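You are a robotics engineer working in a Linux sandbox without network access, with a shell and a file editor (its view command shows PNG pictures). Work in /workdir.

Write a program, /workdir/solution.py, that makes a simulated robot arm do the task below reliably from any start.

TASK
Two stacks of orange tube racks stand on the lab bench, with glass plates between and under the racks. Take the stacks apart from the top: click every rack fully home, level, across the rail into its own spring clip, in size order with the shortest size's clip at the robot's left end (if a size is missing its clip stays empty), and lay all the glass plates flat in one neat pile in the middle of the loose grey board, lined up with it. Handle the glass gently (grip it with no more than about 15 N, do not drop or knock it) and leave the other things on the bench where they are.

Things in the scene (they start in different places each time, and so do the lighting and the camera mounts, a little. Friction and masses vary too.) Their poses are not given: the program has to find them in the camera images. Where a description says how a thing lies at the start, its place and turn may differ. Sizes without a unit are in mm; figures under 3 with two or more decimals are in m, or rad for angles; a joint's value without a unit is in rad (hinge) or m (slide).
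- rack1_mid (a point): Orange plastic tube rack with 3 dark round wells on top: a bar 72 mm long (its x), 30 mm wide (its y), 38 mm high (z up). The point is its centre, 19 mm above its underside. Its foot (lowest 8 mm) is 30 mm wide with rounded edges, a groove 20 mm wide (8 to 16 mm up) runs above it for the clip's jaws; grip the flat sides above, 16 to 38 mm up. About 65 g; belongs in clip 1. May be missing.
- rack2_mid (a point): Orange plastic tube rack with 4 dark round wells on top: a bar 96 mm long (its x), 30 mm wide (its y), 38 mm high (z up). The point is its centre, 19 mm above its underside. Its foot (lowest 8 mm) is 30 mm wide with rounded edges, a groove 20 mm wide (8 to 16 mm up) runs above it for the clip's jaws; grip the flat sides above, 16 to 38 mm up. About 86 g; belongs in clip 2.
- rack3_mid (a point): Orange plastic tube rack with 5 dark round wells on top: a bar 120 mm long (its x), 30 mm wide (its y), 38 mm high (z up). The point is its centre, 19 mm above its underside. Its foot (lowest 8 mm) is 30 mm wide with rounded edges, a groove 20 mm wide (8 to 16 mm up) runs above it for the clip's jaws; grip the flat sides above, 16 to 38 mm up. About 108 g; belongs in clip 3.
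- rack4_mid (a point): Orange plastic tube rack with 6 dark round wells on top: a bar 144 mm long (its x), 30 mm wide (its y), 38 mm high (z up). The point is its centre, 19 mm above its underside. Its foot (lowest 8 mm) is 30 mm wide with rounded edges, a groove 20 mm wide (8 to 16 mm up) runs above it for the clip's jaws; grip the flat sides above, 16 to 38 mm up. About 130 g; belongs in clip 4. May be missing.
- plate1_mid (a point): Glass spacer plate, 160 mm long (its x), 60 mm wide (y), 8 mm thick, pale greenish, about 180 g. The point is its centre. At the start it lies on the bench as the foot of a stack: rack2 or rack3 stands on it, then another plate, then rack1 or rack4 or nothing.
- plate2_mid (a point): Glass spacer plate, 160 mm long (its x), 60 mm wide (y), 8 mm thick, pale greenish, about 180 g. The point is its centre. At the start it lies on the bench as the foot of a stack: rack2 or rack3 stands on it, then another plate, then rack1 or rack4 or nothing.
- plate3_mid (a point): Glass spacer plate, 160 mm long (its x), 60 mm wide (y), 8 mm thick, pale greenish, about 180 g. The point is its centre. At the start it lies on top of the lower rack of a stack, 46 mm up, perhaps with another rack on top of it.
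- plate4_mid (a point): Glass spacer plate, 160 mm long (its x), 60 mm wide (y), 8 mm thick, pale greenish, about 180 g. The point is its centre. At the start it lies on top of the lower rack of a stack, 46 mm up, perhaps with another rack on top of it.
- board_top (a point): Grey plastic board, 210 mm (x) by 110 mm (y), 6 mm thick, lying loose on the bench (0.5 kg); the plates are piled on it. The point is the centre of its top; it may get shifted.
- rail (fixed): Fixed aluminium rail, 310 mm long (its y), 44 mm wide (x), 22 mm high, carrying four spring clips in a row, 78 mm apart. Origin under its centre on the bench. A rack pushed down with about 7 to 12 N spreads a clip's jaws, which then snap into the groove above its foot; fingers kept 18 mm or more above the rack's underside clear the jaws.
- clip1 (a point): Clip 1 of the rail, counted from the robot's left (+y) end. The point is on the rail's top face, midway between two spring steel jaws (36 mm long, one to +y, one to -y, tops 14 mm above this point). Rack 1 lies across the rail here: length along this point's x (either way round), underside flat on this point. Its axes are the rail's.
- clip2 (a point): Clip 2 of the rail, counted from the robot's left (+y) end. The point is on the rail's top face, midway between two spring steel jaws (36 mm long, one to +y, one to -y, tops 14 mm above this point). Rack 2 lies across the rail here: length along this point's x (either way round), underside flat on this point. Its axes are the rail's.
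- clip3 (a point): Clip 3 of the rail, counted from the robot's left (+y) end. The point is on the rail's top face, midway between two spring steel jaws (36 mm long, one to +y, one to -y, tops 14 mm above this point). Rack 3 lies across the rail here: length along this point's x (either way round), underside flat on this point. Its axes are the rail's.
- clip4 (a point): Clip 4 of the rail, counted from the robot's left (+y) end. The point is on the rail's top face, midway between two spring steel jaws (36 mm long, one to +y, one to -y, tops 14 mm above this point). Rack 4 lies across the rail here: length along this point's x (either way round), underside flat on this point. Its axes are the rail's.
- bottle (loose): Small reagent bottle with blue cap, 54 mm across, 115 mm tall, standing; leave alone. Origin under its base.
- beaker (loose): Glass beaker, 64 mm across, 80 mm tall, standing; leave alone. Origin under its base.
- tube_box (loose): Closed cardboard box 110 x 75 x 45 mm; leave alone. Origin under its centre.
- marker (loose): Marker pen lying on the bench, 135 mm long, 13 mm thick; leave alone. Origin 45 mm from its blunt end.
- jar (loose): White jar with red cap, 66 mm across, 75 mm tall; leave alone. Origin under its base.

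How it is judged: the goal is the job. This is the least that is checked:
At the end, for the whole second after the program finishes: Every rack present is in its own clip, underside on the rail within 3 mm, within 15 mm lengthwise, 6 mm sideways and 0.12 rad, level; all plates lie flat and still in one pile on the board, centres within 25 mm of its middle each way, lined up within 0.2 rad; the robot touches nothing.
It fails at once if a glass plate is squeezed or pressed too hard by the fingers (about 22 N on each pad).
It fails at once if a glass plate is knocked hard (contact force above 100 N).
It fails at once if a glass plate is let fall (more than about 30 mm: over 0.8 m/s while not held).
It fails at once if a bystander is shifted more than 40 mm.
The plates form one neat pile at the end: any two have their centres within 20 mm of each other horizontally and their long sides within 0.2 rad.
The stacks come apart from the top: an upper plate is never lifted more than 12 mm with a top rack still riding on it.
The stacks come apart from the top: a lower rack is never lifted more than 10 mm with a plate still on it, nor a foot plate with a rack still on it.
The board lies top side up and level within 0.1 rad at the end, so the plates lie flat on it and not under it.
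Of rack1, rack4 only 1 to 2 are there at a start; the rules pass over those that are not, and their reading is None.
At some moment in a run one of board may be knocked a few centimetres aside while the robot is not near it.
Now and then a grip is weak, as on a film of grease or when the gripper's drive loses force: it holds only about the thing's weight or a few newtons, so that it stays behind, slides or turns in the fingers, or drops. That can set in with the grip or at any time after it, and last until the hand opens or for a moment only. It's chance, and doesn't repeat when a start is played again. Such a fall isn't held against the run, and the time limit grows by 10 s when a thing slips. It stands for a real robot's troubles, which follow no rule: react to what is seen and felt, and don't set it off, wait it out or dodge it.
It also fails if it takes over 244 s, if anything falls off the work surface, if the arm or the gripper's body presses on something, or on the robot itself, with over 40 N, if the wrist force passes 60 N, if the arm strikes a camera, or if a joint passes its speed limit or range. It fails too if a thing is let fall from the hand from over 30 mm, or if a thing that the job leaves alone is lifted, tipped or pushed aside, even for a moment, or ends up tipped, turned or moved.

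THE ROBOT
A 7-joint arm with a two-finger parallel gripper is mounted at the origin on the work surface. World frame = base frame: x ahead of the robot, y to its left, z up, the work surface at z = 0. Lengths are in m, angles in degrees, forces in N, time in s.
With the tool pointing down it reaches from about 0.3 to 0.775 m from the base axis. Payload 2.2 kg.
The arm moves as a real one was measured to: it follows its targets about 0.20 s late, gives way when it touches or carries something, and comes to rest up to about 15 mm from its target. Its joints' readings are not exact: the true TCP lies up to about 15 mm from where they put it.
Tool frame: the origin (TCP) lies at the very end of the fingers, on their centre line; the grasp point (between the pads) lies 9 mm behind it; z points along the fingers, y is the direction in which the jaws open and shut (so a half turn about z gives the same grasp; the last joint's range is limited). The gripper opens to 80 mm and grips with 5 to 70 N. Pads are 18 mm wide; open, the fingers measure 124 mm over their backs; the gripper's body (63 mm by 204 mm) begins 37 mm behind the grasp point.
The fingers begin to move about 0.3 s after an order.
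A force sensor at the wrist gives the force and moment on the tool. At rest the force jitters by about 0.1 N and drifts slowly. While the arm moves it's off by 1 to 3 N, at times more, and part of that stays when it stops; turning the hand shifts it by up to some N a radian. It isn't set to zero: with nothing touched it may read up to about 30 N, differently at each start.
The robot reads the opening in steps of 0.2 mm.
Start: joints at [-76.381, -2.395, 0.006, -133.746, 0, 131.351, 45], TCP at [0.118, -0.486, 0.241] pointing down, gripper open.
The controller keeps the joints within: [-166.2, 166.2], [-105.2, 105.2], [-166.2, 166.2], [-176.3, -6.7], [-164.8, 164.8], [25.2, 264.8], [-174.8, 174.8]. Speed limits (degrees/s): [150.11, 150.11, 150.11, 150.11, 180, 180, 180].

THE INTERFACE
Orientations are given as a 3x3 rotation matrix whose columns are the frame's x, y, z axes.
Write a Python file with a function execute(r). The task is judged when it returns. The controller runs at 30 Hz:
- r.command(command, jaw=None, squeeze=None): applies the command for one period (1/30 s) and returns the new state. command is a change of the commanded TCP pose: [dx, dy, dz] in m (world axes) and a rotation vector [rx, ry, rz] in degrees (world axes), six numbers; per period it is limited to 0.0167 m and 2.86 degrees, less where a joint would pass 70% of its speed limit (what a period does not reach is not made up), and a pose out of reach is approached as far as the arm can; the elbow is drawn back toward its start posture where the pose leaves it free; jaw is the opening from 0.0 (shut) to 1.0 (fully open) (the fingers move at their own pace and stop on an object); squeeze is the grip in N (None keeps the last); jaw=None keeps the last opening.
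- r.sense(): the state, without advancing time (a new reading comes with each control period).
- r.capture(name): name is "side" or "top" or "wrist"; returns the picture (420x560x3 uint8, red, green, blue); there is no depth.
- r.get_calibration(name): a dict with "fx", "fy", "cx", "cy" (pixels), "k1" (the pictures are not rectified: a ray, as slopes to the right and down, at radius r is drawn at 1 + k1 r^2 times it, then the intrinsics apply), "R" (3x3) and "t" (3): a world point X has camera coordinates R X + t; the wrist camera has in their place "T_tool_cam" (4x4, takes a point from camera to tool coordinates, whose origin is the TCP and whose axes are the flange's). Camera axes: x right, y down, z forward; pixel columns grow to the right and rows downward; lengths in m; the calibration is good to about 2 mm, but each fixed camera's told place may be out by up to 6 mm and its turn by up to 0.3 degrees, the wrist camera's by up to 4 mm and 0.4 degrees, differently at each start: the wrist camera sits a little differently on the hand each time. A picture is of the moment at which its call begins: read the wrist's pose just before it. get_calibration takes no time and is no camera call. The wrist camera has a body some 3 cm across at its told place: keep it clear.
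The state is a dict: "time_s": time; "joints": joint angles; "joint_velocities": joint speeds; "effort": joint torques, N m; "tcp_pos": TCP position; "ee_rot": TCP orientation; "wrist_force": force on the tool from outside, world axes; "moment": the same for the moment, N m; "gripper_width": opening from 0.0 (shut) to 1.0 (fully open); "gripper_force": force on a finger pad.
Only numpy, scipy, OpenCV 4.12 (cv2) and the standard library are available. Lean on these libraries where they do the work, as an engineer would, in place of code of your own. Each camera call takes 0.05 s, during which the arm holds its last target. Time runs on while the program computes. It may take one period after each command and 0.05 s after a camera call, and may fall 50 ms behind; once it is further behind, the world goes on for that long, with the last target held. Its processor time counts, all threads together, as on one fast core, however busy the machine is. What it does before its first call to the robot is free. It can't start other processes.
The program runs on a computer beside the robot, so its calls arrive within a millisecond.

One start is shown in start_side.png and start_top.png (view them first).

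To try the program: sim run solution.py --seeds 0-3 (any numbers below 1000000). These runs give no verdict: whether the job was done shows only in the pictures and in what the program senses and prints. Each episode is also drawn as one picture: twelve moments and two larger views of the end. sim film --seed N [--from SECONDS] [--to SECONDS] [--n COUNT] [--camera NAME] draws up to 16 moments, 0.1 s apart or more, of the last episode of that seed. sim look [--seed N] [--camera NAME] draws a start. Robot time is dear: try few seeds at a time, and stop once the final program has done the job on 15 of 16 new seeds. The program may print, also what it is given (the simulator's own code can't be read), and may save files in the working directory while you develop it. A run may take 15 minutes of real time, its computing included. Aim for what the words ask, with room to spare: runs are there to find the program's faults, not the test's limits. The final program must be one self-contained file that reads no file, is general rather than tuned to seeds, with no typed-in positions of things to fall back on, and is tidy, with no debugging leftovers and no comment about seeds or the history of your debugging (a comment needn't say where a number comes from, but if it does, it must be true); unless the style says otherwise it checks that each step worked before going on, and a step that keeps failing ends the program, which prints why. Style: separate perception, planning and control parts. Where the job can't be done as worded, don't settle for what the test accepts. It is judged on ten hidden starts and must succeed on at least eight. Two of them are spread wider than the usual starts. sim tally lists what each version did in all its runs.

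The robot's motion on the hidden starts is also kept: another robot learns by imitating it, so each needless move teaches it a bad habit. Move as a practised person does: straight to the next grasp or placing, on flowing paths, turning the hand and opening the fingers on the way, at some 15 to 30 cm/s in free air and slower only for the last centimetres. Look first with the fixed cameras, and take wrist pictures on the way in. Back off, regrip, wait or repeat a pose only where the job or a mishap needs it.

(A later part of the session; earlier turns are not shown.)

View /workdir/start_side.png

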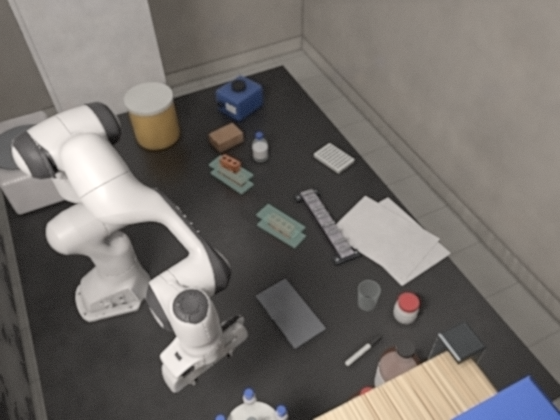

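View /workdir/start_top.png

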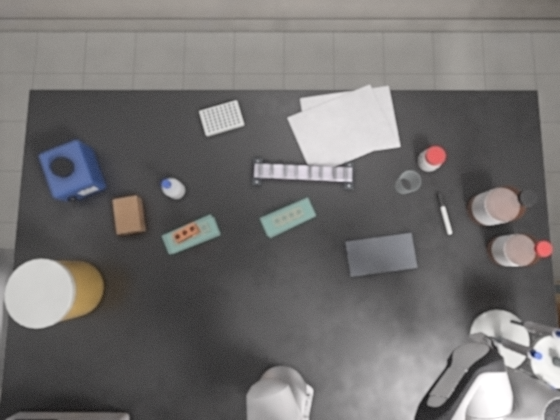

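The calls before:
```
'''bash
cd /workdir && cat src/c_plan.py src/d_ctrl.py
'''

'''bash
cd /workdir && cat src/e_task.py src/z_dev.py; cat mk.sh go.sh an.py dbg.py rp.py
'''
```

```text

# ======================================================================== planning

class Grasp(namedtuple("Grasp", "shift lean")):
    """How far off a thing's middle it is gripped, and how the hand leans about the jaws' axis."""

    @property
    def effort(self):
        return abs(self.shift / 0.015) ** 3 + (self.lean / 0.25) ** 2 + 0.7 * any(self)


Step = namedtuple("Step", "stack grasp pick_turned place_turned cost")

GRIP_DEPTH = {"rack": 0.0155, "plate": 0.0060}  # of the fingertips below the top face
OPENING = {"rack": 0.050, "plate": FULL_OPENING}
RELEASE_ROOM = 0.012
PAD_HALF_WIDTH = 0.009
CLEARANCE, TRAVEL_CLEARANCE = 0.008, 0.015
GRASPS = sorted((Grasp(shift / 1000, np.radians(lean)) for shift, lean in
                 product((0, -10, 10, -20, 20, -30, 30), (0, -12, 12, -24, 24)) if shift * lean >= 0),
                key=lambda grasp: grasp.effort)


class Scene:
    """What lies where. stacks holds the things still to be moved, each stack from the bottom up."""

    def __init__(self, rail, board, stacks, bystanders):
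        self.rail, self.board, self.stacks, self.bystanders = rail, board, stacks, bystanders
        self.clipped, self.pile = [], []

    def things(self):
        return [t for stack in self.stacks for t in stack] + self.clipped + self.pile

    def numbers(self, rack):
        """The sizes that a rack may have."""
        known = {t.number for t in self.things()}
        return (rack.number,) if rack.number else tuple(k for k in (2, 3) if k not in known)

    def seat(self, number):
        return self.rail.pose @ frame((0, (2.5 - number) * CLIP_PITCH, RACK_HEIGHT))

    def layer(self, index):
        """The place of a plate in the pile."""
        return self.board.pose @ frame((0, 0, (index + 1) * PLATE[2]))

    def destinations(self, thing, plates_down):
        return [self.layer(plates_down)] if thing.kind == "plate" else [self.seat(k) for k in self.numbers(thing)]

    def fixtures(self):
        return self.bystanders + [box_obstacle(self.rail.pose @ frame((0, 0, JAW_HEIGHT)), RAIL, 0.003)]

    def obstacles(self):
        return self.fixtures() + [box_obstacle(t.pose, t.size) for t in self.things() + [self.board]]


def grasp_frame(kind, grasp, turned):
    """The tool's pose in the thing's frame."""
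    lift = PAD_HALF_WIDTH * abs(np.sin(grasp.lean))
    T = hand_pose(np.array([grasp.shift, 0, lift - GRIP_DEPTH[kind], 0, grasp.lean, 0]))
    return HALF_TURN @ T if turned else T


@lru_cache
def hand_points(opening):
    """Points on the fingers, the gripper's body, the camera and the wrist, in the tool frame."""
    fingers = [(x, side * (opening / 2 + y), z) for x, side, (y, z) in
               product((-0.01, 0.01), (-1, 1), ((0, 0), (0.014, 0), (0.016, -0.016), (0.022, -0.03)))]
    body = product(np.linspace(-0.0315, 0.0315, 5), np.linspace(-0.102, 0.102, 15), (-0.046,))
    flanks = product((-0.0315, 0.0315), np.linspace(-0.102, 0.102, 11), (-0.062, -0.08, -0.11))
    camera = product((0.065, 0.101), (-0.008, 0.028), (-0.073,))
    wrist = [(0.06 * np.cos(a), 0.06 * np.sin(a), -0.13) for a in np.arange(8) * np.pi / 4]
    return np.array([*fingers, *body, *flanks, *camera, *wrist])


def underside(size):
    return grid_points(np.linspace(-0.5, 0.5, 9) * size[0], np.linspace(-0.5, 0.5, 3) * size[1], -size[2]).reshape(-1, 3)


@lru_cache
def grasp_points(kind, opening):
    """The hand's points in the thing's frame, by (grasp, turned)."""
    return np.array([[apply(grasp_frame(kind, grasp, turned), hand_points(opening)) for turned in (0, 1)]
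                     for grasp in GRASPS])


def clearance(X, obstacles):
    """Least distance from each set of points to the obstacles; negative where they overlap."""
    least = np.full(X.shape[:-2], CLEARANCE)
    middle = X.reshape(-1, 3)[0]
    for o in obstacles:
        if plan_distance(middle, o) < 0.2:
            across, above = plan_distance(X, o), X[..., 2] - o.top
            least = np.minimum(least, np.maximum(across, above).min(axis=-1))
    return least


def crowding(room):
    return ((CLEARANCE - room) / 0.002) ** 2


def wrist_yaw(T):
    """The tool's yaw, counted so that the last joint is at mid range when it equals the bearing plus 45 degrees."""
    middle = np.arctan2(T[1, 3], T[0, 3]) + np.pi / 4
    return middle + wrap(yaw_of(T) - middle), middle


def strain(T):
    """Cost of a tool pose that is near the end of the last joint's range or of the arm's reach."""
    yaw, middle = wrist_yaw(T)
    reach = np.hypot(*apply(T, (0, 0, -0.22))[:2])
    return (max(abs(yaw - middle) - np.radians(157), 0) / 0.03) ** 2 + (max(reach - 0.74, 0.3 - reach, 0) / 0.005) ** 2


def choose_grasp(thing, goals, at_pick, at_place, yaw_now=None):
    """(grasp, pick_turned, place_turned, cost) that keeps the hand clear at both ends with little turning."""
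    kind = thing.kind
    opened, released = grasp_points(kind, OPENING[kind]), grasp_points(kind, thing.size[1] + RELEASE_ROOM)
    overhang = min(clearance(apply(goal, underside(thing.size)), at_place) for goal in goals)
    best = None
    for i, grasp in enumerate(GRASPS):
        effort = grasp.effort + crowding(overhang)
        if best and effort >= best[-1]:
            break
        picks = [thing.pose @ grasp_frame(kind, grasp, turned) for turned in (0, 1)]
        places = [goals[0] @ grasp_frame(kind, grasp, turned) for turned in (0, 1)]
        pick_cost = crowding(clearance(apply(thing.pose, opened[i]), at_pick)) + [strain(T) for T in picks]
        place_cost = crowding(np.min([clearance(apply(goal, released[i]), at_place) for goal in goals], axis=0)) \
            + [strain(T) for T in places]
        for a, b in product((0, 1), repeat=2):
            cost = effort + pick_cost[a] + place_cost[b]
            if yaw_now is not None:
                start, end = wrist_yaw(picks[a])[0], wrist_yaw(places[b])[0]
                cost += 0.3 * (abs(start - yaw_now) + abs(end - start)) + 0.1 * abs(end - wrist_yaw(places[b])[1])
            if not best or cost < best[-1]:
                best = (grasp, a, b, cost)
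    return best


def plan_step(scene, hand):
    """The first step of the order of work that leaves the hand the most room; a mishap is put right first."""
    stacks, fixtures = scene.stacks, scene.fixtures()

    def step(heights, index, yaw_now=None):
        thing = stacks[index][heights[index] - 1]
        done = [t for stack, n in zip(stacks, heights) for t in stack[n:]]
        plates = len(scene.pile) + sum(t.kind == "plate" for t in done)
        others = [box_obstacle(t.pose, t.size) for i, n in enumerate(heights) if i != index for t in stacks[i][:n]]
        below = [box_obstacle(t.pose, t.size) for t in stacks[index][:heights[index] - 1]]
        racks = [box_obstacle(scene.seat(k), RACK[k]) for t in scene.clipped + done if t.kind == "rack"
                 for k in scene.numbers(t) if thing.kind == "plate" or t.number]
        pile = [box_obstacle(scene.layer(plates - 1), PLATE)] if plates else []
        at_place = others + below + racks + (fixtures if thing.kind == "plate" else scene.bystanders + pile)
        return Step(index, *choose_grasp(thing, scene.destinations(thing, plates),
                                         fixtures + others + racks + pile, at_place, yaw_now))

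    def options(heights):
        return [(i, heights[:i] + (n - 1,) + heights[i + 1:]) for i, n in enumerate(heights) if n]

    @lru_cache(None)
    def cost_to_finish(heights):
        best = np.inf if any(heights) else 0.0
        for i, after in options(heights):
            if best > 0:
                best = min(best, step(heights, i).cost + cost_to_finish(after))
        return best

    def total(choice):
        first, after = choice
        top = stacks[first.stack][-1].pose[:3, 3]
        return first.cost + cost_to_finish(after) + 2 * np.linalg.norm(top[:2] - hand[:2]) - 15 * top[2]

    heights = tuple(map(len, stacks))
    if not any(heights):
        return None
    upset = [i for i, _ in options(heights) if stacks[i][-1].mishaps]
    if upset:
        return step(heights, upset[-1], hand[3])
    return min(((step(heights, i, hand[3]), after) for i, after in options(heights)), key=total)[0]


class Move:
    """One smooth stroke of the hand coordinates; the reference path is the sum of overlapping strokes."""

    def __init__(self, change, start, cruise, ramp):
        self.change, self.start, self.ramp, self.cruise = np.array(change, float), start, ramp, max(cruise, ramp)

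    @classmethod
    def paced(cls, change, start, speed, ramp):
        """A stroke that stays below the given speed and the hand's top turning rate."""
        return cls(change, start, max(np.linalg.norm(change[:3]) / speed, np.linalg.norm(change[3:]) / 1.15), ramp)

    @property
    def end(self):
        return self.start + self.cruise + self.ramp

    def progress(self, t):
        def run_up(dt):
            u = np.clip(dt / self.ramp, 0, 1)
            return self.ramp * u ** 3 * (1 - u / 2) + np.maximum(dt - self.ramp, 0)

        return (run_up(t - self.start) - run_up(t - self.start - self.cruise)) / self.cruise


def vertical(dz):
    return np.array([0, 0, dz, 0, 0, 0])


def plan_route(start, goal, points, obstacles, lowest, now):
    """Rise, traverse and descent, overlapped as far as the obstacles allow. points move with the tool."""
    across = Move.paced((goal - start) * [1, 1, 0, 1, 1, 1], now, 0.27, 0.55)
    length = np.linalg.norm(across.change[:2]) + 0.1 * np.abs(across.change[3:]).max()
    stations = np.linspace(0, 1, int(length / 0.015) + 2)
    X = np.array([apply(hand_pose((start + s * across.change) * [1, 1, 0, 1, 1, 1]), points) for s in stations])
    needed = np.zeros(len(stations))
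    for o in obstacles:
        over = np.where(plan_distance(X, o) < TRAVEL_CLEARANCE, o.top + TRAVEL_CLEARANCE - X[..., 2], 0)
        needed = np.maximum(needed, over.max(axis=1))
    top = max(start[2], goal[2], lowest, needed.max() if length > 0.005 else 0)
    rise = Move.paced(vertical(top - start[2]), now, 0.20, 0.4)
    descent = Move.paced(vertical(goal[2] - top), now, 0.12, 0.45)

    def safe(strokes):
        t = np.arange(now, across.end, 0.03)
        s = across.progress(t)
        z = start[2] + sum(m.change[2] * m.progress(t) for m in strokes)
        under_way = (s * length > 0.0025) & ((1 - s) * length > 0.0025)
        return np.all((z > np.interp(s, stations, needed) - 0.002) | ~under_way)

    while not safe([rise]):
        across.start += 0.05
    descent.start = max(across.end + 0.3 - (descent.end - descent.start), rise.end - rise.ramp if top > start[2] else now)
    while not safe([rise, descent]):
        descent.start += 0.05
    return [rise, across, descent]


# ======================================================================== control

class Arm:
    """Follows the reference path with the calibrated tool pose, works the gripper and feels for contact."""

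    PERIOD, LAG = 1 / 30, 0.105
    KP, KI, KD = 0.75, np.repeat([2.8, 6.0], 3), np.repeat([0.085, 0.055], 3)
    # The arm's own servo as spring, damper and mass, each with a part in the joints and a part at the tool.
    SPRING = ([66, 47, 90, 11, 69, 64, 7.3], np.repeat([307, 9.5], 3))
    DAMPER = ([9.4, 9.4, 11, 3.5, 9, 7.6, 1], np.repeat([24.6, 1.3], 3))
    MASS = ([0.23, 0.52, 0.23, 0.29, 0.08, 0.08, 0.08], np.repeat([4.1, 0], 3))
    FRICTION = np.array([0.58, 0.9, 0.52, 0.56, 1.0, 1.0, 0.18])

    def __init__(self, robot, tracker):
        self.robot, self.tracker = robot, tracker
        self.state = robot.sense()
        self.target = frame(self.state["tcp_pos"])
        self.target[:3, :3] = self.state["ee_rot"]
        self.base, self.moves = hand_coordinates(self.target, wrist_yaw(self.target)[0]), []
        self.offsets, self.integral, self.push = tracker.offsets, np.zeros(6), 0.0
        self.opening, self.squeeze, self.holding = FULL_OPENING, None, None
        self.forces = deque([self.state["wrist_force"]] * 2, maxlen=15)

    time = property(lambda self: self.state["time_s"])
    joints = property(lambda self: np.radians(self.state["joints"]))
    width = property(lambda self: self.state["gripper_width"] * FULL_OPENING)
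    pose = property(lambda self: self.tracker.tool(self.joints))
    goal = property(lambda self: self.base + sum(m.change for m in self.moves))
    arrival = property(lambda self: max([m.end for m in self.moves], default=self.time - self.LAG))
    grip_is_weak = property(lambda self: self.state["gripper_force"] < 0.6 * self.squeeze)

    def sense(self):
        self.state = self.robot.sense()
        return self.time

    def reference(self, t):
        return self.base + sum(m.change * m.progress(t) for m in self.moves)

    def error(self):
        """From the tool to the end of the path."""
        return gap(hand_pose(self.goal), self.pose)

    def steer(self, goal, speed=0.1, ramp=0.17):
        """Bend the rest of the path so that it ends at goal."""
        self.moves.append(Move.paced(goal - self.goal, self.sense(), speed, ramp))

    def brake(self, ramp=0.3):
        """Drop the rest of the path and run out smoothly."""
        now = self.sense()
        here = self.reference(now)
        run_out = (here - self.reference(now - 0.01)) / 0.01 * ramp
        self.base, self.moves = here - run_out / 2, [Move(run_out, now - ramp, ramp, ramp)]

    def yield_to_contact(self, relaxed):
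        """Stay at the height reached and stop pushing; relaxed is the integral from before the contact."""
        self.base, self.moves = self.reference(self.time), []
        self.base[2], self.integral[2], self.push = self.pose[2, 3], relaxed[2], 0.0

    def path_at(self, t, dt=0.03):
        """Pose, speed and acceleration of the reference."""
        before, pose, after = (hand_pose(self.reference(t + k * dt)) for k in (-1, 0, 1))
        coming, going = gap(pose, before) / dt, gap(after, pose) / dt
        return pose, (coming + going) / 2, (going - coming) / dt

    def lead(self, J, rates, speed, acceleration, error):
        """How far the target must lead the tool for the arm's servo to produce a motion and the push."""
        spring, damper, mass = (np.diag(joint) + J.T @ (tool[:, None] * J)
                                for joint, tool in (self.SPRING, self.DAMPER, self.MASS))
        inverse = np.linalg.pinv(J)
        wanted = rates + inverse @ (speed - J @ rates)
        friction = self.FRICTION * np.tanh((wanted + 1.6 * inverse @ error) / 0.024)
        return J @ np.linalg.solve(spring, damper @ wanted + mass @ inverse @ acceleration + friction - self.push * J[2])

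    def recalibrate(self):
        """Take over the tracker's joint offsets without a jolt: the path shifts along, then eases back."""
        if self.offsets is not self.tracker.offsets:
            before = hand_coordinates(kinematics(self.joints + self.offsets)[0], 0)
            jump = hand_coordinates(self.pose, before[3]) - before
            self.offsets, self.base = self.tracker.offsets, self.base + jump
            self.moves.append(Move.paced(-jump, self.time, 0.06, 0.15))

    def step(self):
        now = self.sense()
        self.base = self.base + sum(m.change for m in self.moves if m.end < now - 2 * self.LAG)
        self.moves = [m for m in self.moves if m.end >= now - 2 * self.LAG]
        self.recalibrate()
        pose, jacobian = kinematics(self.joints + self.offsets)
        rates = np.radians(self.state["joint_velocities"])
        due, due_speed, _ = self.path_at(now - self.LAG)
        ahead, speed, acceleration = self.path_at(now)
        error = gap(due, pose)
        self.integral += self.KI * self.PERIOD * np.clip(error, -0.01, 0.01)
        feedback = self.KP * error + self.integral + self.KD * (due_speed - jacobian @ rates)
        misreading = gap(kinematics(self.joints)[0], pose)
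        change = gap(moved(ahead, misreading + feedback + self.lead(jacobian, rates, speed, acceleration, error)),
                     self.target)
        change[:3] /= max(1, np.linalg.norm(change[:3]) / 0.0165)
        change[3:] /= max(1, np.linalg.norm(change[3:]) / 0.049)
        self.target = moved(self.target, change)
        self.state = self.robot.command(np.r_[change[:3], np.degrees(change[3:])],
                                        jaw=self.opening / FULL_OPENING, squeeze=self.squeeze)
        self.forces.append(self.state["wrist_force"])
        if self.holding and self.width < self.holding.size[1] - 0.004:
            raise Mishap(f"{self.holding} slipped out of the fingers")

    def wait(self, done, timeout):
        """Keep following the path until done() is true; tells whether it became so in time."""
        deadline = self.time + timeout
        while not done():
            if self.time > deadline:
                return False
            self.step()
        return True

    def finish(self):
        self.wait(lambda: False, self.arrival + self.LAG - self.time)

    def touch_gauge(self):
        """A function that gives the upward force on the tool, counted from now."""
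        zero = np.median(self.forces, axis=0)[2]
        return lambda: (self.forces[-1][2] + self.forces[-2][2]) / 2 - zero

    def lower(self, goal, speed):
        """Go down to goal, expecting to touch nothing; returns as the tool comes close."""
        gauge, relaxed = self.touch_gauge(), self.integral.copy()
        self.steer(goal, speed, 0.35)
        self.wait(lambda: gauge() > 7 or np.linalg.norm(self.error()[:3]) < 0.004, self.arrival - self.time + 1.0)
        if gauge() > 7:
            self.yield_to_contact(relaxed)
            raise Mishap("the hand met something on its way down")

    def press(self, z, speed, enough, limit):
        """Go down to height z and press until the force reaches enough there, or limit anywhere."""
        gauge, relaxed = self.touch_gauge(), self.integral.copy()
        self.steer(np.r_[self.goal[:2], z - 0.0005, self.goal[3:]], speed, 0.25)
        end = self.arrival
        while self.time < end + 1.0 and self.pose[2, 3] > z - 0.004 \
                and gauge() < (enough if self.pose[2, 3] < z + 0.002 else limit):
            self.push = np.clip(3 * enough * (self.time - end + 0.1), 0, limit)
            self.step()
        self.yield_to_contact(relaxed)

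    def grip(self, thing, squeeze):
        self.opening, self.squeeze = 0.0, squeeze
        widths = deque(maxlen=3)

        def closed():
            widths.append(self.width)
            settled = len(widths) == 3 and np.ptp(widths) < 0.0003 and self.width < thing.size[1] + 0.003
            return self.width < thing.size[1] - 0.004 or settled and not self.grip_is_weak

        if not self.wait(closed, 1.1) or self.width < thing.size[1] - 0.003:
            raise Mishap(f"no firm grip on {thing} ({self.width * 1000:.0f} mm, {self.state['gripper_force']:.0f} N)")
        self.holding = thing

    def open(self, opening):
        """Order the fingers to open; returns a test of whether they are well on their way."""
        self.holding, self.opening = None, min(opening, FULL_OPENING)
        clear = min(self.width + 0.003, self.opening - 0.001)
        self.step()
        return lambda: self.width > clear
```

```text

# ======================================================================== the task

SQUEEZE = {"rack": 45.0, "plate": 13.0}
PRESS = {"rack": (10, 25), "plate": (2.8, 6)}   # enough at the right height, and the most anywhere
TOLERANCE = {"rack": (0.008, 0.003, 0.0035, 0.06, 0.04, 0.05), "plate": (0.008, 0.008, 0.005, 0.06, 0.05, 0.08)}
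TRIES = 6


class Job:
    def __init__(self, robot):
        self.robot = robot
        self.cal = {name: robot.get_calibration(name) for name in ("top", "side", "wrist")}
        self.tracker = Tracker(self.cal["wrist"])
        self.eyes = Eyes(self.tracker)
        self.arm = Arm(robot, self.tracker)
        views = [View(robot.capture(name), self.cal[name]) for name in ("top", "side")]
        rail, board, stacks = survey_rail(views), survey_board(views), survey_stacks(views)
        self.scene = Scene(rail, board, stacks, survey_bystanders(views, [rail, board] + [s[0] for s in stacks]))
        for thing in (rail, board):
            self.tracker.put(thing, thing.pose, SURVEYED)
        self.taken_from = None
        self.eyes.see_fingers(self.picture(), self.arm.width)

    # ------------------------------------------------------------ looking

    def picture(self):
        self.arm.sense()
        return self.tracker.view(self.robot.capture("wrist"), self.arm.joints)

    def focus(self, view, thing):
        """Mask the fingers and whatever stands higher than the thing; a held plate is looked through."""
        tool, held = self.tracker.tool(view.joints), self.arm.holding
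        level = self.tracker.world_pose(thing, view.joints)[2, 3] + 0.004
        boxes = [apply(t.pose, corners(t.size)) for t in self.scene.things() if t is not thing]
        solids = [apply(tool, solid) for solid in finger_solids(self.arm.width)]
        glass = []
        if held and held is not thing:
            (glass if held.kind == "plate" else solids).append(apply(tool @ held.pose, corners(held.size)))
        view.hide(solids + [box for box in boxes if box[:, 2].max() > level], glass)
        return view

    def in_view(self, pose, points, margin):
        """Which of a frame's points the wrist camera would show now."""
        camera = apply(relative(self.arm.pose @ self.tracker.mount, pose), points)
        cal = self.cal["wrist"]
        reach = np.array([(cal["cx"] - margin) / cal["fx"], (cal["cy"] - margin) / cal["fy"]])
        return np.all(np.abs(camera[:, :2]) < reach * camera[:, 2:], axis=1)

    def see_loose(self, view, thing):
        self.focus(view, thing)
        if thing.kind == "rack":
            return self.eyes.see_rack(view, thing, self.scene.numbers(thing))
        return self.eyes.see_flat(view, thing, 0.03, 40)

    def see_close(self, view, thing):
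        self.focus(view, thing)
        return self.eyes.see_rack_close(view, thing) if thing.kind == "rack" else self.eyes.see_flat(view, thing)

    def see_rail(self, view):
        return self.eyes.see_rail(self.focus(view, self.scene.rail), self.scene.rail)

    def see_board(self, view, span=0.06):
        """The board, which may have been knocked by up to span; the pile rides on it."""
        board, pile = self.scene.board, self.scene.pile
        before = board.pose
        seen = self.eyes.see_flat(self.focus(view, board), board, span, 20)
        if pile and np.linalg.norm(gap(board.pose, before)[:2]) > 0.005:
            print(f"{self.arm.time:.1f} s: the board has been shifted")
            for plate in pile:
                self.tracker.put(plate, board.pose @ relative(before, plate.pose), SETTLED)
        return seen

    # ------------------------------------------------------------ moving

    def set_off(self, goal, lowest, opening):
        """Start along a clear route to goal; returns its rise and its descent."""
        arm, held = self.arm, self.arm.holding
        points = hand_points(opening)
        if held:
            points = np.vstack([points, apply(held.pose, underside(held.size))])
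        rise, across, descent = plan_route(arm.goal, goal, points, self.scene.obstacles(), lowest, arm.sense())
        arm.moves += [rise, across, descent]
        return rise, descent

    def travel(self, goal, lowest, opening, watch, ready):
        """Fly to goal(), steering by the pictures that watch takes on the way.

        Returns once ready, just before the end of the path, so that the next stroke flows on from it.
        """
        arm = self.arm
        rise, descent = self.set_off(goal(), lowest, opening)
        start, next_look = arm.pose[:3, 3], 0.0
        while arm.time < descent.end + 1.0:
            arm.step()
            if not arm.holding and arm.time > rise.start + 0.2:
                arm.opening = opening
            if arm.holding and arm.grip_is_weak and np.linalg.norm(arm.pose[:3, 3] - start) < 0.004:
                raise Mishap(f"the grip on {arm.holding} is weak")
            if arm.time > next_look and watch(arm.time > descent.end):
                next_look = arm.time + 0.2
                if np.abs(goal() - arm.goal).max() > 0.0003:
                    arm.steer(goal())
            if arm.time > max(descent.end - 0.3, arm.arrival - 0.3) and ready():
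                return

    # ------------------------------------------------------------ the steps

    def approach(self, thing, stack, grasp):
        """Bring the open hand above a thing, measuring it on the way in."""
        arm, scene = self.arm, self.scene
        self.tracker.put(thing, thing.pose, FALLEN * [1, 1, 0.3, 0.1, 0.3, 1] if thing.mishaps else LOOSE)
        seen_from = np.inf

        def watch(late):
            nonlocal seen_from
            distance = np.linalg.norm(arm.error()[:2])
            if distance < min(0.10, 0.5 * seen_from) and seen_from > 0.02 and \
                    (late or self.in_view(thing.pose, 0.9 * corners(thing.size)[:4], 10).all()):
                view = self.picture()
                if self.see_loose(view, thing):
                    seen_from = np.linalg.norm(gap(hand_pose(grasp()), arm.pose)[:2])
                    if len(stack) == 3 and seen_from < 0.04 and not stack[1].number:
                        self.eyes.peek(view, stack[1], scene.numbers(stack[1]))
                return True
            if scene.rail.sightings < 2 and distance > 0.1 and self.in_view(scene.rail.pose, BOLTS, 40).sum() >= 2:
                self.see_rail(self.picture())
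                return True
            return False

        hover = vertical(GRIP_DEPTH[thing.kind] + 0.032)
        self.travel(lambda: grasp() + hover, thing.pose[2, 3] + 0.075, OPENING[thing.kind], watch, lambda: seen_from < 0.04)
        if not thing.sightings:
            raise Mishap(f"{thing} is not where it was expected")

    def pick(self, thing, step):
        arm, stack = self.arm, self.scene.stacks[step.stack]
        tool = grasp_frame(thing.kind, step.grasp, step.pick_turned)
        yaw = wrist_yaw(thing.pose @ tool)[0]

        def grasp():
            return hand_coordinates(thing.pose @ tool, yaw)

        between_fingers = np.all(np.abs(grasp() - arm.goal) < (0.006, 0.006, 0.016, 0.1, 0.2, 0.1))
        if not (thing.sightings and between_fingers):
            self.approach(thing, stack, grasp)
        arm.lower(grasp(), 0.07)
        arm.grip(thing, SQUEEZE[thing.kind])
        self.taken_from = (stack, thing.pose, arm.goal)
        along, _, depth, _, lean, _ = hand_coordinates(relative(thing.pose, arm.pose), 0)
        centred = hand_pose(np.array([along, 0, depth, np.pi * step.pick_turned, lean, 0]))
        self.tracker.put(thing, np.linalg.inv(centred), GRIPPED, held=True)
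        stack.pop()

    def place(self, thing, step):
        """Carry the held thing to its place and press it home."""
        arm, scene = self.arm, self.scene
        is_rack = thing.kind == "rack"
        turn = HALF_TURN if step.pick_turned != step.place_turned else np.eye(4)
        seen_from = checked_from = np.inf

        def seat():
            return scene.destinations(thing, len(scene.pile))[0] @ turn

        def home():
            return hand_coordinates(seat() @ np.linalg.inv(thing.pose), yaw)

        def watch(late):
            nonlocal seen_from, checked_from
            distance = np.linalg.norm(arm.error()[:2])
            last = distance < 0.015 and abs(arm.error()[2]) < 0.035
            if not (distance < min(0.11, 0.5 * seen_from) and seen_from > 0.03 or last and checked_from > 0.015):
                return False
            view = self.picture()
            if self.see_rail(view) if is_rack else self.see_board(view, 0.06 * (seen_from == np.inf)):
                seen_from = distance
            self.tracker.put(thing, thing.pose, GRIPPED, held=True)
            if self.see_close(view, thing):
                checked_from = distance if last else np.inf
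            return True

        def located():
            return self.tracker.spread(scene.rail, arm.joints)[:2].max() < 0.0012 if is_rack else seen_from < np.inf

        def ready():
            return located() and checked_from < np.inf and np.linalg.norm(arm.error()[:2]) < 0.0025

        yaw = wrist_yaw(seat() @ np.linalg.inv(thing.pose))[0]
        hover = vertical(JAW_HEIGHT + 0.010 if is_rack else 0.014)
        far = np.linalg.norm((home() - arm.goal)[:2]) > 0.02
        self.travel(lambda: home() + hover, home()[2] + 0.07 * far, thing.size[1], watch, ready)
        print("   ", located(), "%.3f %.3f" % (seen_from, checked_from), np.round(step.grasp, 2), step[2:4], round(step.cost))  #DEV
        if not located():
            self.look_around(lambda view: self.see_rail(view) if is_rack else self.see_board(view),
                             (scene.rail if is_rack else scene.board).pose[:2, 3], f"the place of {thing}")
            self.travel(lambda: home() + hover, 0, thing.size[1], watch, ready)
        arm.press(home()[2], 0.025, *PRESS[thing.kind])
        return seat()

    def release(self, thing, seat):
        """Let go and check that the thing is in its place; returns the next step."""
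        arm, scene = self.arm, self.scene
        opened = arm.open(thing.size[1] + RELEASE_ROOM)
        self.tracker.put(thing, arm.pose @ thing.pose, SETTLED)
        touch = gap(relative(seat, thing.pose), np.eye(4))  #DEV
        done = scene.clipped if thing.kind == "rack" else scene.pile
        done.append(thing)
        following = plan_step(scene, arm.goal)
        arm.wait(opened, 1.0)
        seen = self.see_close(self.picture(), thing)
        if not seen:
            self.tracker.put(thing, thing.pose, 3 * SETTLED)
            seen = self.look_around(lambda view: self.see_loose(view, thing), thing.pose[:2, 3])
        off = gap(relative(seat, thing.pose), np.eye(4))
        print(thing, round(arm.time, 1), seen, (touch * 1000).round(1), (off * 1000).round(1))  #DEV
        if not seen or np.any(np.abs(off) > TOLERANCE[thing.kind]):
            done.pop()
            scene.stacks.append([thing])
            raise Mishap(f"{thing} is not properly in its place")
        thing.mishaps = 0
        return following

    # ------------------------------------------------------------ mishaps

    def look_around(self, see, spot, needed=None):
        """Look at a spot from above, from several sides, until see succeeds."""
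        arm = self.arm
        for offset in ((0, 0), (-0.06, 0.05), (-0.06, -0.05), (0.05, 0)):
            goal = np.r_[spot, 0.17, arm.goal[3], 0, 0]
            goal[:2] += apply(frame((0, 0, 0), goal[3]), (*offset, 0))[:2]
            goal[:2] *= np.clip(np.hypot(*goal[:2]), 0.33, 0.72) / np.hypot(*goal[:2])
            goal[3] = wrist_yaw(hand_pose(goal))[1] + np.clip(goal[3] - wrist_yaw(hand_pose(goal))[1], -2.6, 2.6)
            self.set_off(goal, 0, FULL_OPENING)
            arm.finish()
            if see(self.picture()):
                return True
        if needed:
            raise Failure(f"{needed} cannot be seen")
        return False

    def find(self, thing, spot):
        """Search around a spot for a thing that has gone astray, and put it back on the list of work."""
        scene = self.scene
        for stack in scene.stacks:
            if thing in stack:
                stack.remove(thing)
        plates = [t for t in scene.things() if t.kind == "plate"]

        def see(view):
            fingers = [apply(self.arm.pose, solid) for solid in finger_solids(self.arm.width)]
            if thing.kind == "rack":
                view.hide(fingers)
                self.tracker.put(thing, frame((*spot, RACK_HEIGHT)), FALLEN)
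                return self.eyes.see_rack(view, thing, scene.numbers(thing), span=0.25)
            for glass in ([apply(t.pose, corners(PLATE)) for t in plates], []):
                view.hide(fingers, glass)
                if self.eyes.see_fallen_plate(view, thing, spot, plates):
                    return True
            return False

        self.look_around(see, spot, str(thing))
        scene.stacks.append([thing])
        print("found", thing, thing.pose[:3, 3].round(3), round(tilt_of(thing.pose), 2))  #DEV

    def recover(self, thing):
        """Get from a mishap back to an open hand and a known place for the thing."""
        arm = self.arm
        arm.brake()
        if not thing.held:
            arm.wait(arm.open(OPENING[thing.kind]), 1.0)
            if not thing.sightings:
                self.find(thing, thing.pose[:2, 3])
            elif thing.mishaps > 1:
                thing.sightings = 0
            return
        stack, pose, hand = self.taken_from
        spot = arm.goal[:2]
        still_held, arm.holding = arm.width > thing.size[1] - 0.002, None
        if still_held:
            arm.steer(hand, 0.05)
        opened = arm.open(OPENING[thing.kind])
        arm.wait(opened, 1.0)
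        if np.linalg.norm(spot - hand[:2]) > 0.03:
            thing.held = False
            self.find(thing, spot)
            return
        stack.append(thing)
        self.tracker.put(thing, pose, SETTLED)
        if still_held:
            self.see_close(self.picture(), thing)

    # ------------------------------------------------------------ the whole job

    def check_pile(self):
        """Rise clear and make sure that the pile stands in the middle of the board."""
        arm, scene = self.arm, self.scene
        arm.steer(arm.goal + vertical(0.08), 0.2, 0.35)
        arm.finish()
        view, top = self.picture(), scene.pile[-1]
        self.tracker.put(top, top.pose, LOOSE)
        if not (self.see_board(view) and self.see_loose(view, top)):
            raise Failure("the finished pile could not be checked")
        off = gap(relative(scene.layer(len(scene.pile) - 1), top.pose), np.eye(4))
        print("pile", (wrap(off, np.pi) * 1000).round(1))  #DEV
        if np.abs(off[:2]).max() > 0.015:
            raise Failure("the pile is off the middle of the board")

    def run(self):
        step = plan_step(self.scene, self.arm.goal)
        while step:
            thing = self.scene.stacks[step.stack][-1]
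            try:
                self.pick(thing, step)
                step = self.release(thing, self.place(thing, step))
            except Mishap as trouble:
                print(f"{self.arm.time:.1f} s: {trouble}")
                thing.mishaps += 1
                if thing.mishaps == TRIES:
                    raise Failure(f"{thing} failed {TRIES} times; last, {trouble}") from None
                self.recover(thing)
                step = plan_step(self.scene, self.arm.goal)
        self.check_pile()


def execute(r):
    try:
        job = Job(r)
        job.run()
        print(f"Done after {job.arm.time:.0f} s.")
    except Failure as reason:
        print(f"Stopped: {reason}.")

import pickle as _pk, time as _tm, os as _os
np.set_printoptions(suppress=True, linewidth=200)
_execute = execute
_L = dict(steps=[], pics=[], ev=[])
def _plain(x): return {k: v for k, v in vars(x).items() if k != 'slots'} if isinstance(x, (Thing, Tracker)) else x
def _wrap(cls, name):
    f = getattr(cls, name)
    def g(self, *a, **k):
        snap = _pk.dumps((_plain(self.tracker), [_plain(x) for x in a[1:]], self.tracker.slots.get(a[1]) if isinstance(a[1], Thing) else None, a[0].joints, a[0].pose))
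        t0 = _tm.process_time(); out = f(self, *a, **k)
        th = [x for x in a if isinstance(x, Thing)]
        tr = self.tracker
        _L['ev'].append((len(_L['pics']) - 1, _L['pics'][-1][0]['time_s'], name, str(th[0]) if th else '', out if out is None else bool(out), _tm.process_time() - t0,
            [(str(t), tr.world_pose(t, a[0].joints), t.size) for t in th], a[0].pose.copy(), tr.offsets.copy(), gap(tr.mount, tr.cal['T_tool_cam']), np.packbits(a[0].clear > .5), snap))
        return out
    setattr(cls, name, g)
for _n in [n for n in dir(Eyes) if n.startswith('see_') or n == 'peek']: _wrap(Eyes, _n)
_step = Arm.step
def _logstep(self):
    _L['steps'].append((self.time, self.reference(self.time - self.LAG), self.pose, self.state, self.integral.copy(), self.target.copy()))
    _step(self)
Arm.step = _logstep
class _Proxy:
    def __init__(s, r): s.r = r
    def __getattr__(s, n): return getattr(s.r, n)
    def capture(s, n):
        st = s.r.sense(); im = s.r.capture(n); _L['pics'].append((st, n, im)); return im
    def command(s, c, jaw=None, squeeze=None):
        jaw, squeeze = _fault(s.r.sense(), jaw, squeeze)
        return s.r.command(c, jaw=jaw, squeeze=squeeze)
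def _fault(st, jaw, squeeze): return jaw, squeeze
#FAULT
def execute(r):
    _L['cal'] = {n: r.get_calibration(n) for n in ('top', 'side', 'wrist')}
    try: _execute(_Proxy(r))
    finally:
        for n in ('top', 'side', 'wrist'): _L['end_' + n] = r.capture(n)
        _L['pics'] = [(a, b, cv2.imencode('.png', c)[1]) for a, b, c in _L['pics']]
        _pk.dump(_L, open('/workdir/data/run_%.3f.pkl' % _L['cal']['top']['t'][0], 'wb'))
cat src/a_head.py src/b_percep.py src/c_plan.py src/d_ctrl.py src/e_task.py > full.py; grep -v '#DEV$' full.py > solution.py; cat full.py src/z_dev.py > dev.py
# usage: go.sh prog seeds...
p=$1; shift
for s in "$@"; do sim run $p --seeds $s-$s | grep -v '^1 run'; f=$(ls data/run_*.pkl 2>/dev/null); [ -n "$f" ] && mv $f data/r$s.pkl; done; true
import sys,pickle
from solution import *
from lib import plot,grid
np.set_printoptions(suppress=True,linewidth=200,precision=1)
import rp;L=rp.run(sys.argv[1]);mode=sys.argv[2];a,b=(map(float,sys.argv[3:5]) if len(sys.argv)>3 else (0,999))
S=[s for s in L['steps'] if a<=s[0]<=b]
if 'p' in mode:
    t=np.array([s[0] for s in S]);E=np.array([gap(s[2],hand_pose(s[1])) for s in S]);P=np.array([s[2][:3,3] for s in S]);F=np.array([s[3]['wrist_force'] for s in S]);F-=np.median(F,0)
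    V=np.linalg.norm(np.gradient(P,t,axis=0),axis=1)
    cv2.imwrite('pics/p.png',np.vstack([plot(t,[P[:,2]*1e3,V*500],'z, speed/2',h=260,lim=(0,220)),plot(t,(E[:,:3]*1e3).T,'err',lim=(-6,6)),plot(t,np.degrees(E[:,3:]).T,'rot',lim=(-1.5,1.5),h=150),plot(t,F.T,'F',h=260),plot(t,[[s[3]['gripper_width']*80 for s in S],[s[3]['gripper_force'] for s in S]],'grip',h=150)]))
if 'e' in mode:
    for e in L['ev']:
        if a<=e[1]<=b: print(e[0],round(e[1],2),*e[2:5],'%dms'%(e[5]*1e3),[(p[:3,3]*1e3,round(float(np.degrees(yaw_of(p))),1)) for n,p,z in e[6]],np.degrees(e[8]),e[9]*1e3)
if 'i' in mode or 'f' in mode:
    out=[]
    for i,(st,n,im) in enumerate(L['pics']):
        ev=[e for e in L['ev'] if e[0]==i]
        if not a<=st['time_s']<=b or (n!='wrist' and st['time_s']<1): continue
        if 'f' in mode and all(e[4] is not False for e in ev): continue
        d=im[:,:,::-1].copy()
        for j,e in enumerate(ev):
            if n=='wrist':
                v=View(im,L['cal']['wrist'],e[7])
                for nm,p,z in e[6]:
                    if z is not None: cv2.polylines(d,[np.int32(v.project(apply(p,np.concatenate([np.linspace(u,w,8) for u,w in zip(corners(z)[:4],np.roll(corners(z)[:4],-1,0))])))*16)],True,(0,255,0) if e[4] is not False else (0,0,255),1,cv2.LINE_AA,4)
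            cv2.putText(d,'%s %s %s'%e[2:5],(5,45+20*j),0,.6,(0,255,255),2)
        cv2.putText(d,'%d %.1f'%(i,st['time_s']),(5,20),0,.7,(255,255,255),2);out.append(d)
    k=5 if len(out)>12 else 4 if len(out)>6 else 3
    if out: cv2.imwrite('pics/i.png',cv2.resize(grid(out[:30],k),None,fx=min(1,3.5/k),fy=min(1,3.5/k),interpolation=cv2.INTER_AREA))
    print(len(out),'pictures')
from rp import *
L=run(sys.argv[1]);a0,b0=map(float,sys.argv[2:4])
of=Tracker.fit
def fit(s,v,t,m,st,**k):
    f=of(s,v,t,m,st,**k);e=mark_errors(v,f.pose,m);S=s.predict(t,v.joints)[2];print('   fit',len(e),'med',np.median(abs(e)).round(2),'max',abs(e).max().round(2),'in',(abs(e)<1.2).sum(),f.delta*1e3,'chi',(f.delta@np.linalg.solve(S,f.delta)).round(1));return f
Tracker.fit=fit
for e in L['ev']:
    if e[4] is False and a0<e[1]<b0:
        ey,v,a=load(L,e);print(e[0],round(e[1],1),e[2:4]);print('  ->',getattr(ey,e[2])(v,*a))
        if 'rack' in e[2]: print('   wells',find_wells(v,ey.tracker.world_pose(a[0],v.joints)[2,3])[1]*1e3)
import pickle,sys
from solution import *
np.set_printoptions(suppress=True,linewidth=200,precision=2)
def load(L,e):
    tr0,args,slot,q,pose=pickle.loads(e[11]);tr=Tracker(tr0['cal']);ey=Eyes(tr);vars(tr).update(tr0)
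    if isinstance(args[0],dict):
        t=Thing(None,None,None);vars(t).update(args[0]);args[0]=t
        if slot: tr.slots[t]=slot
    v=View(L['pics'][e[0]][2],tr.cal,pose,q);v.clear=np.unpackbits(e[10]).reshape(420,560).astype(np.float32)
    return ey,v,args
def run(seed):
    L=pickle.load(open(f'data/r{seed}.pkl','rb'));L['pics']=[(a,b,cv2.imdecode(c,1)) for a,b,c in L['pics']];return L
```

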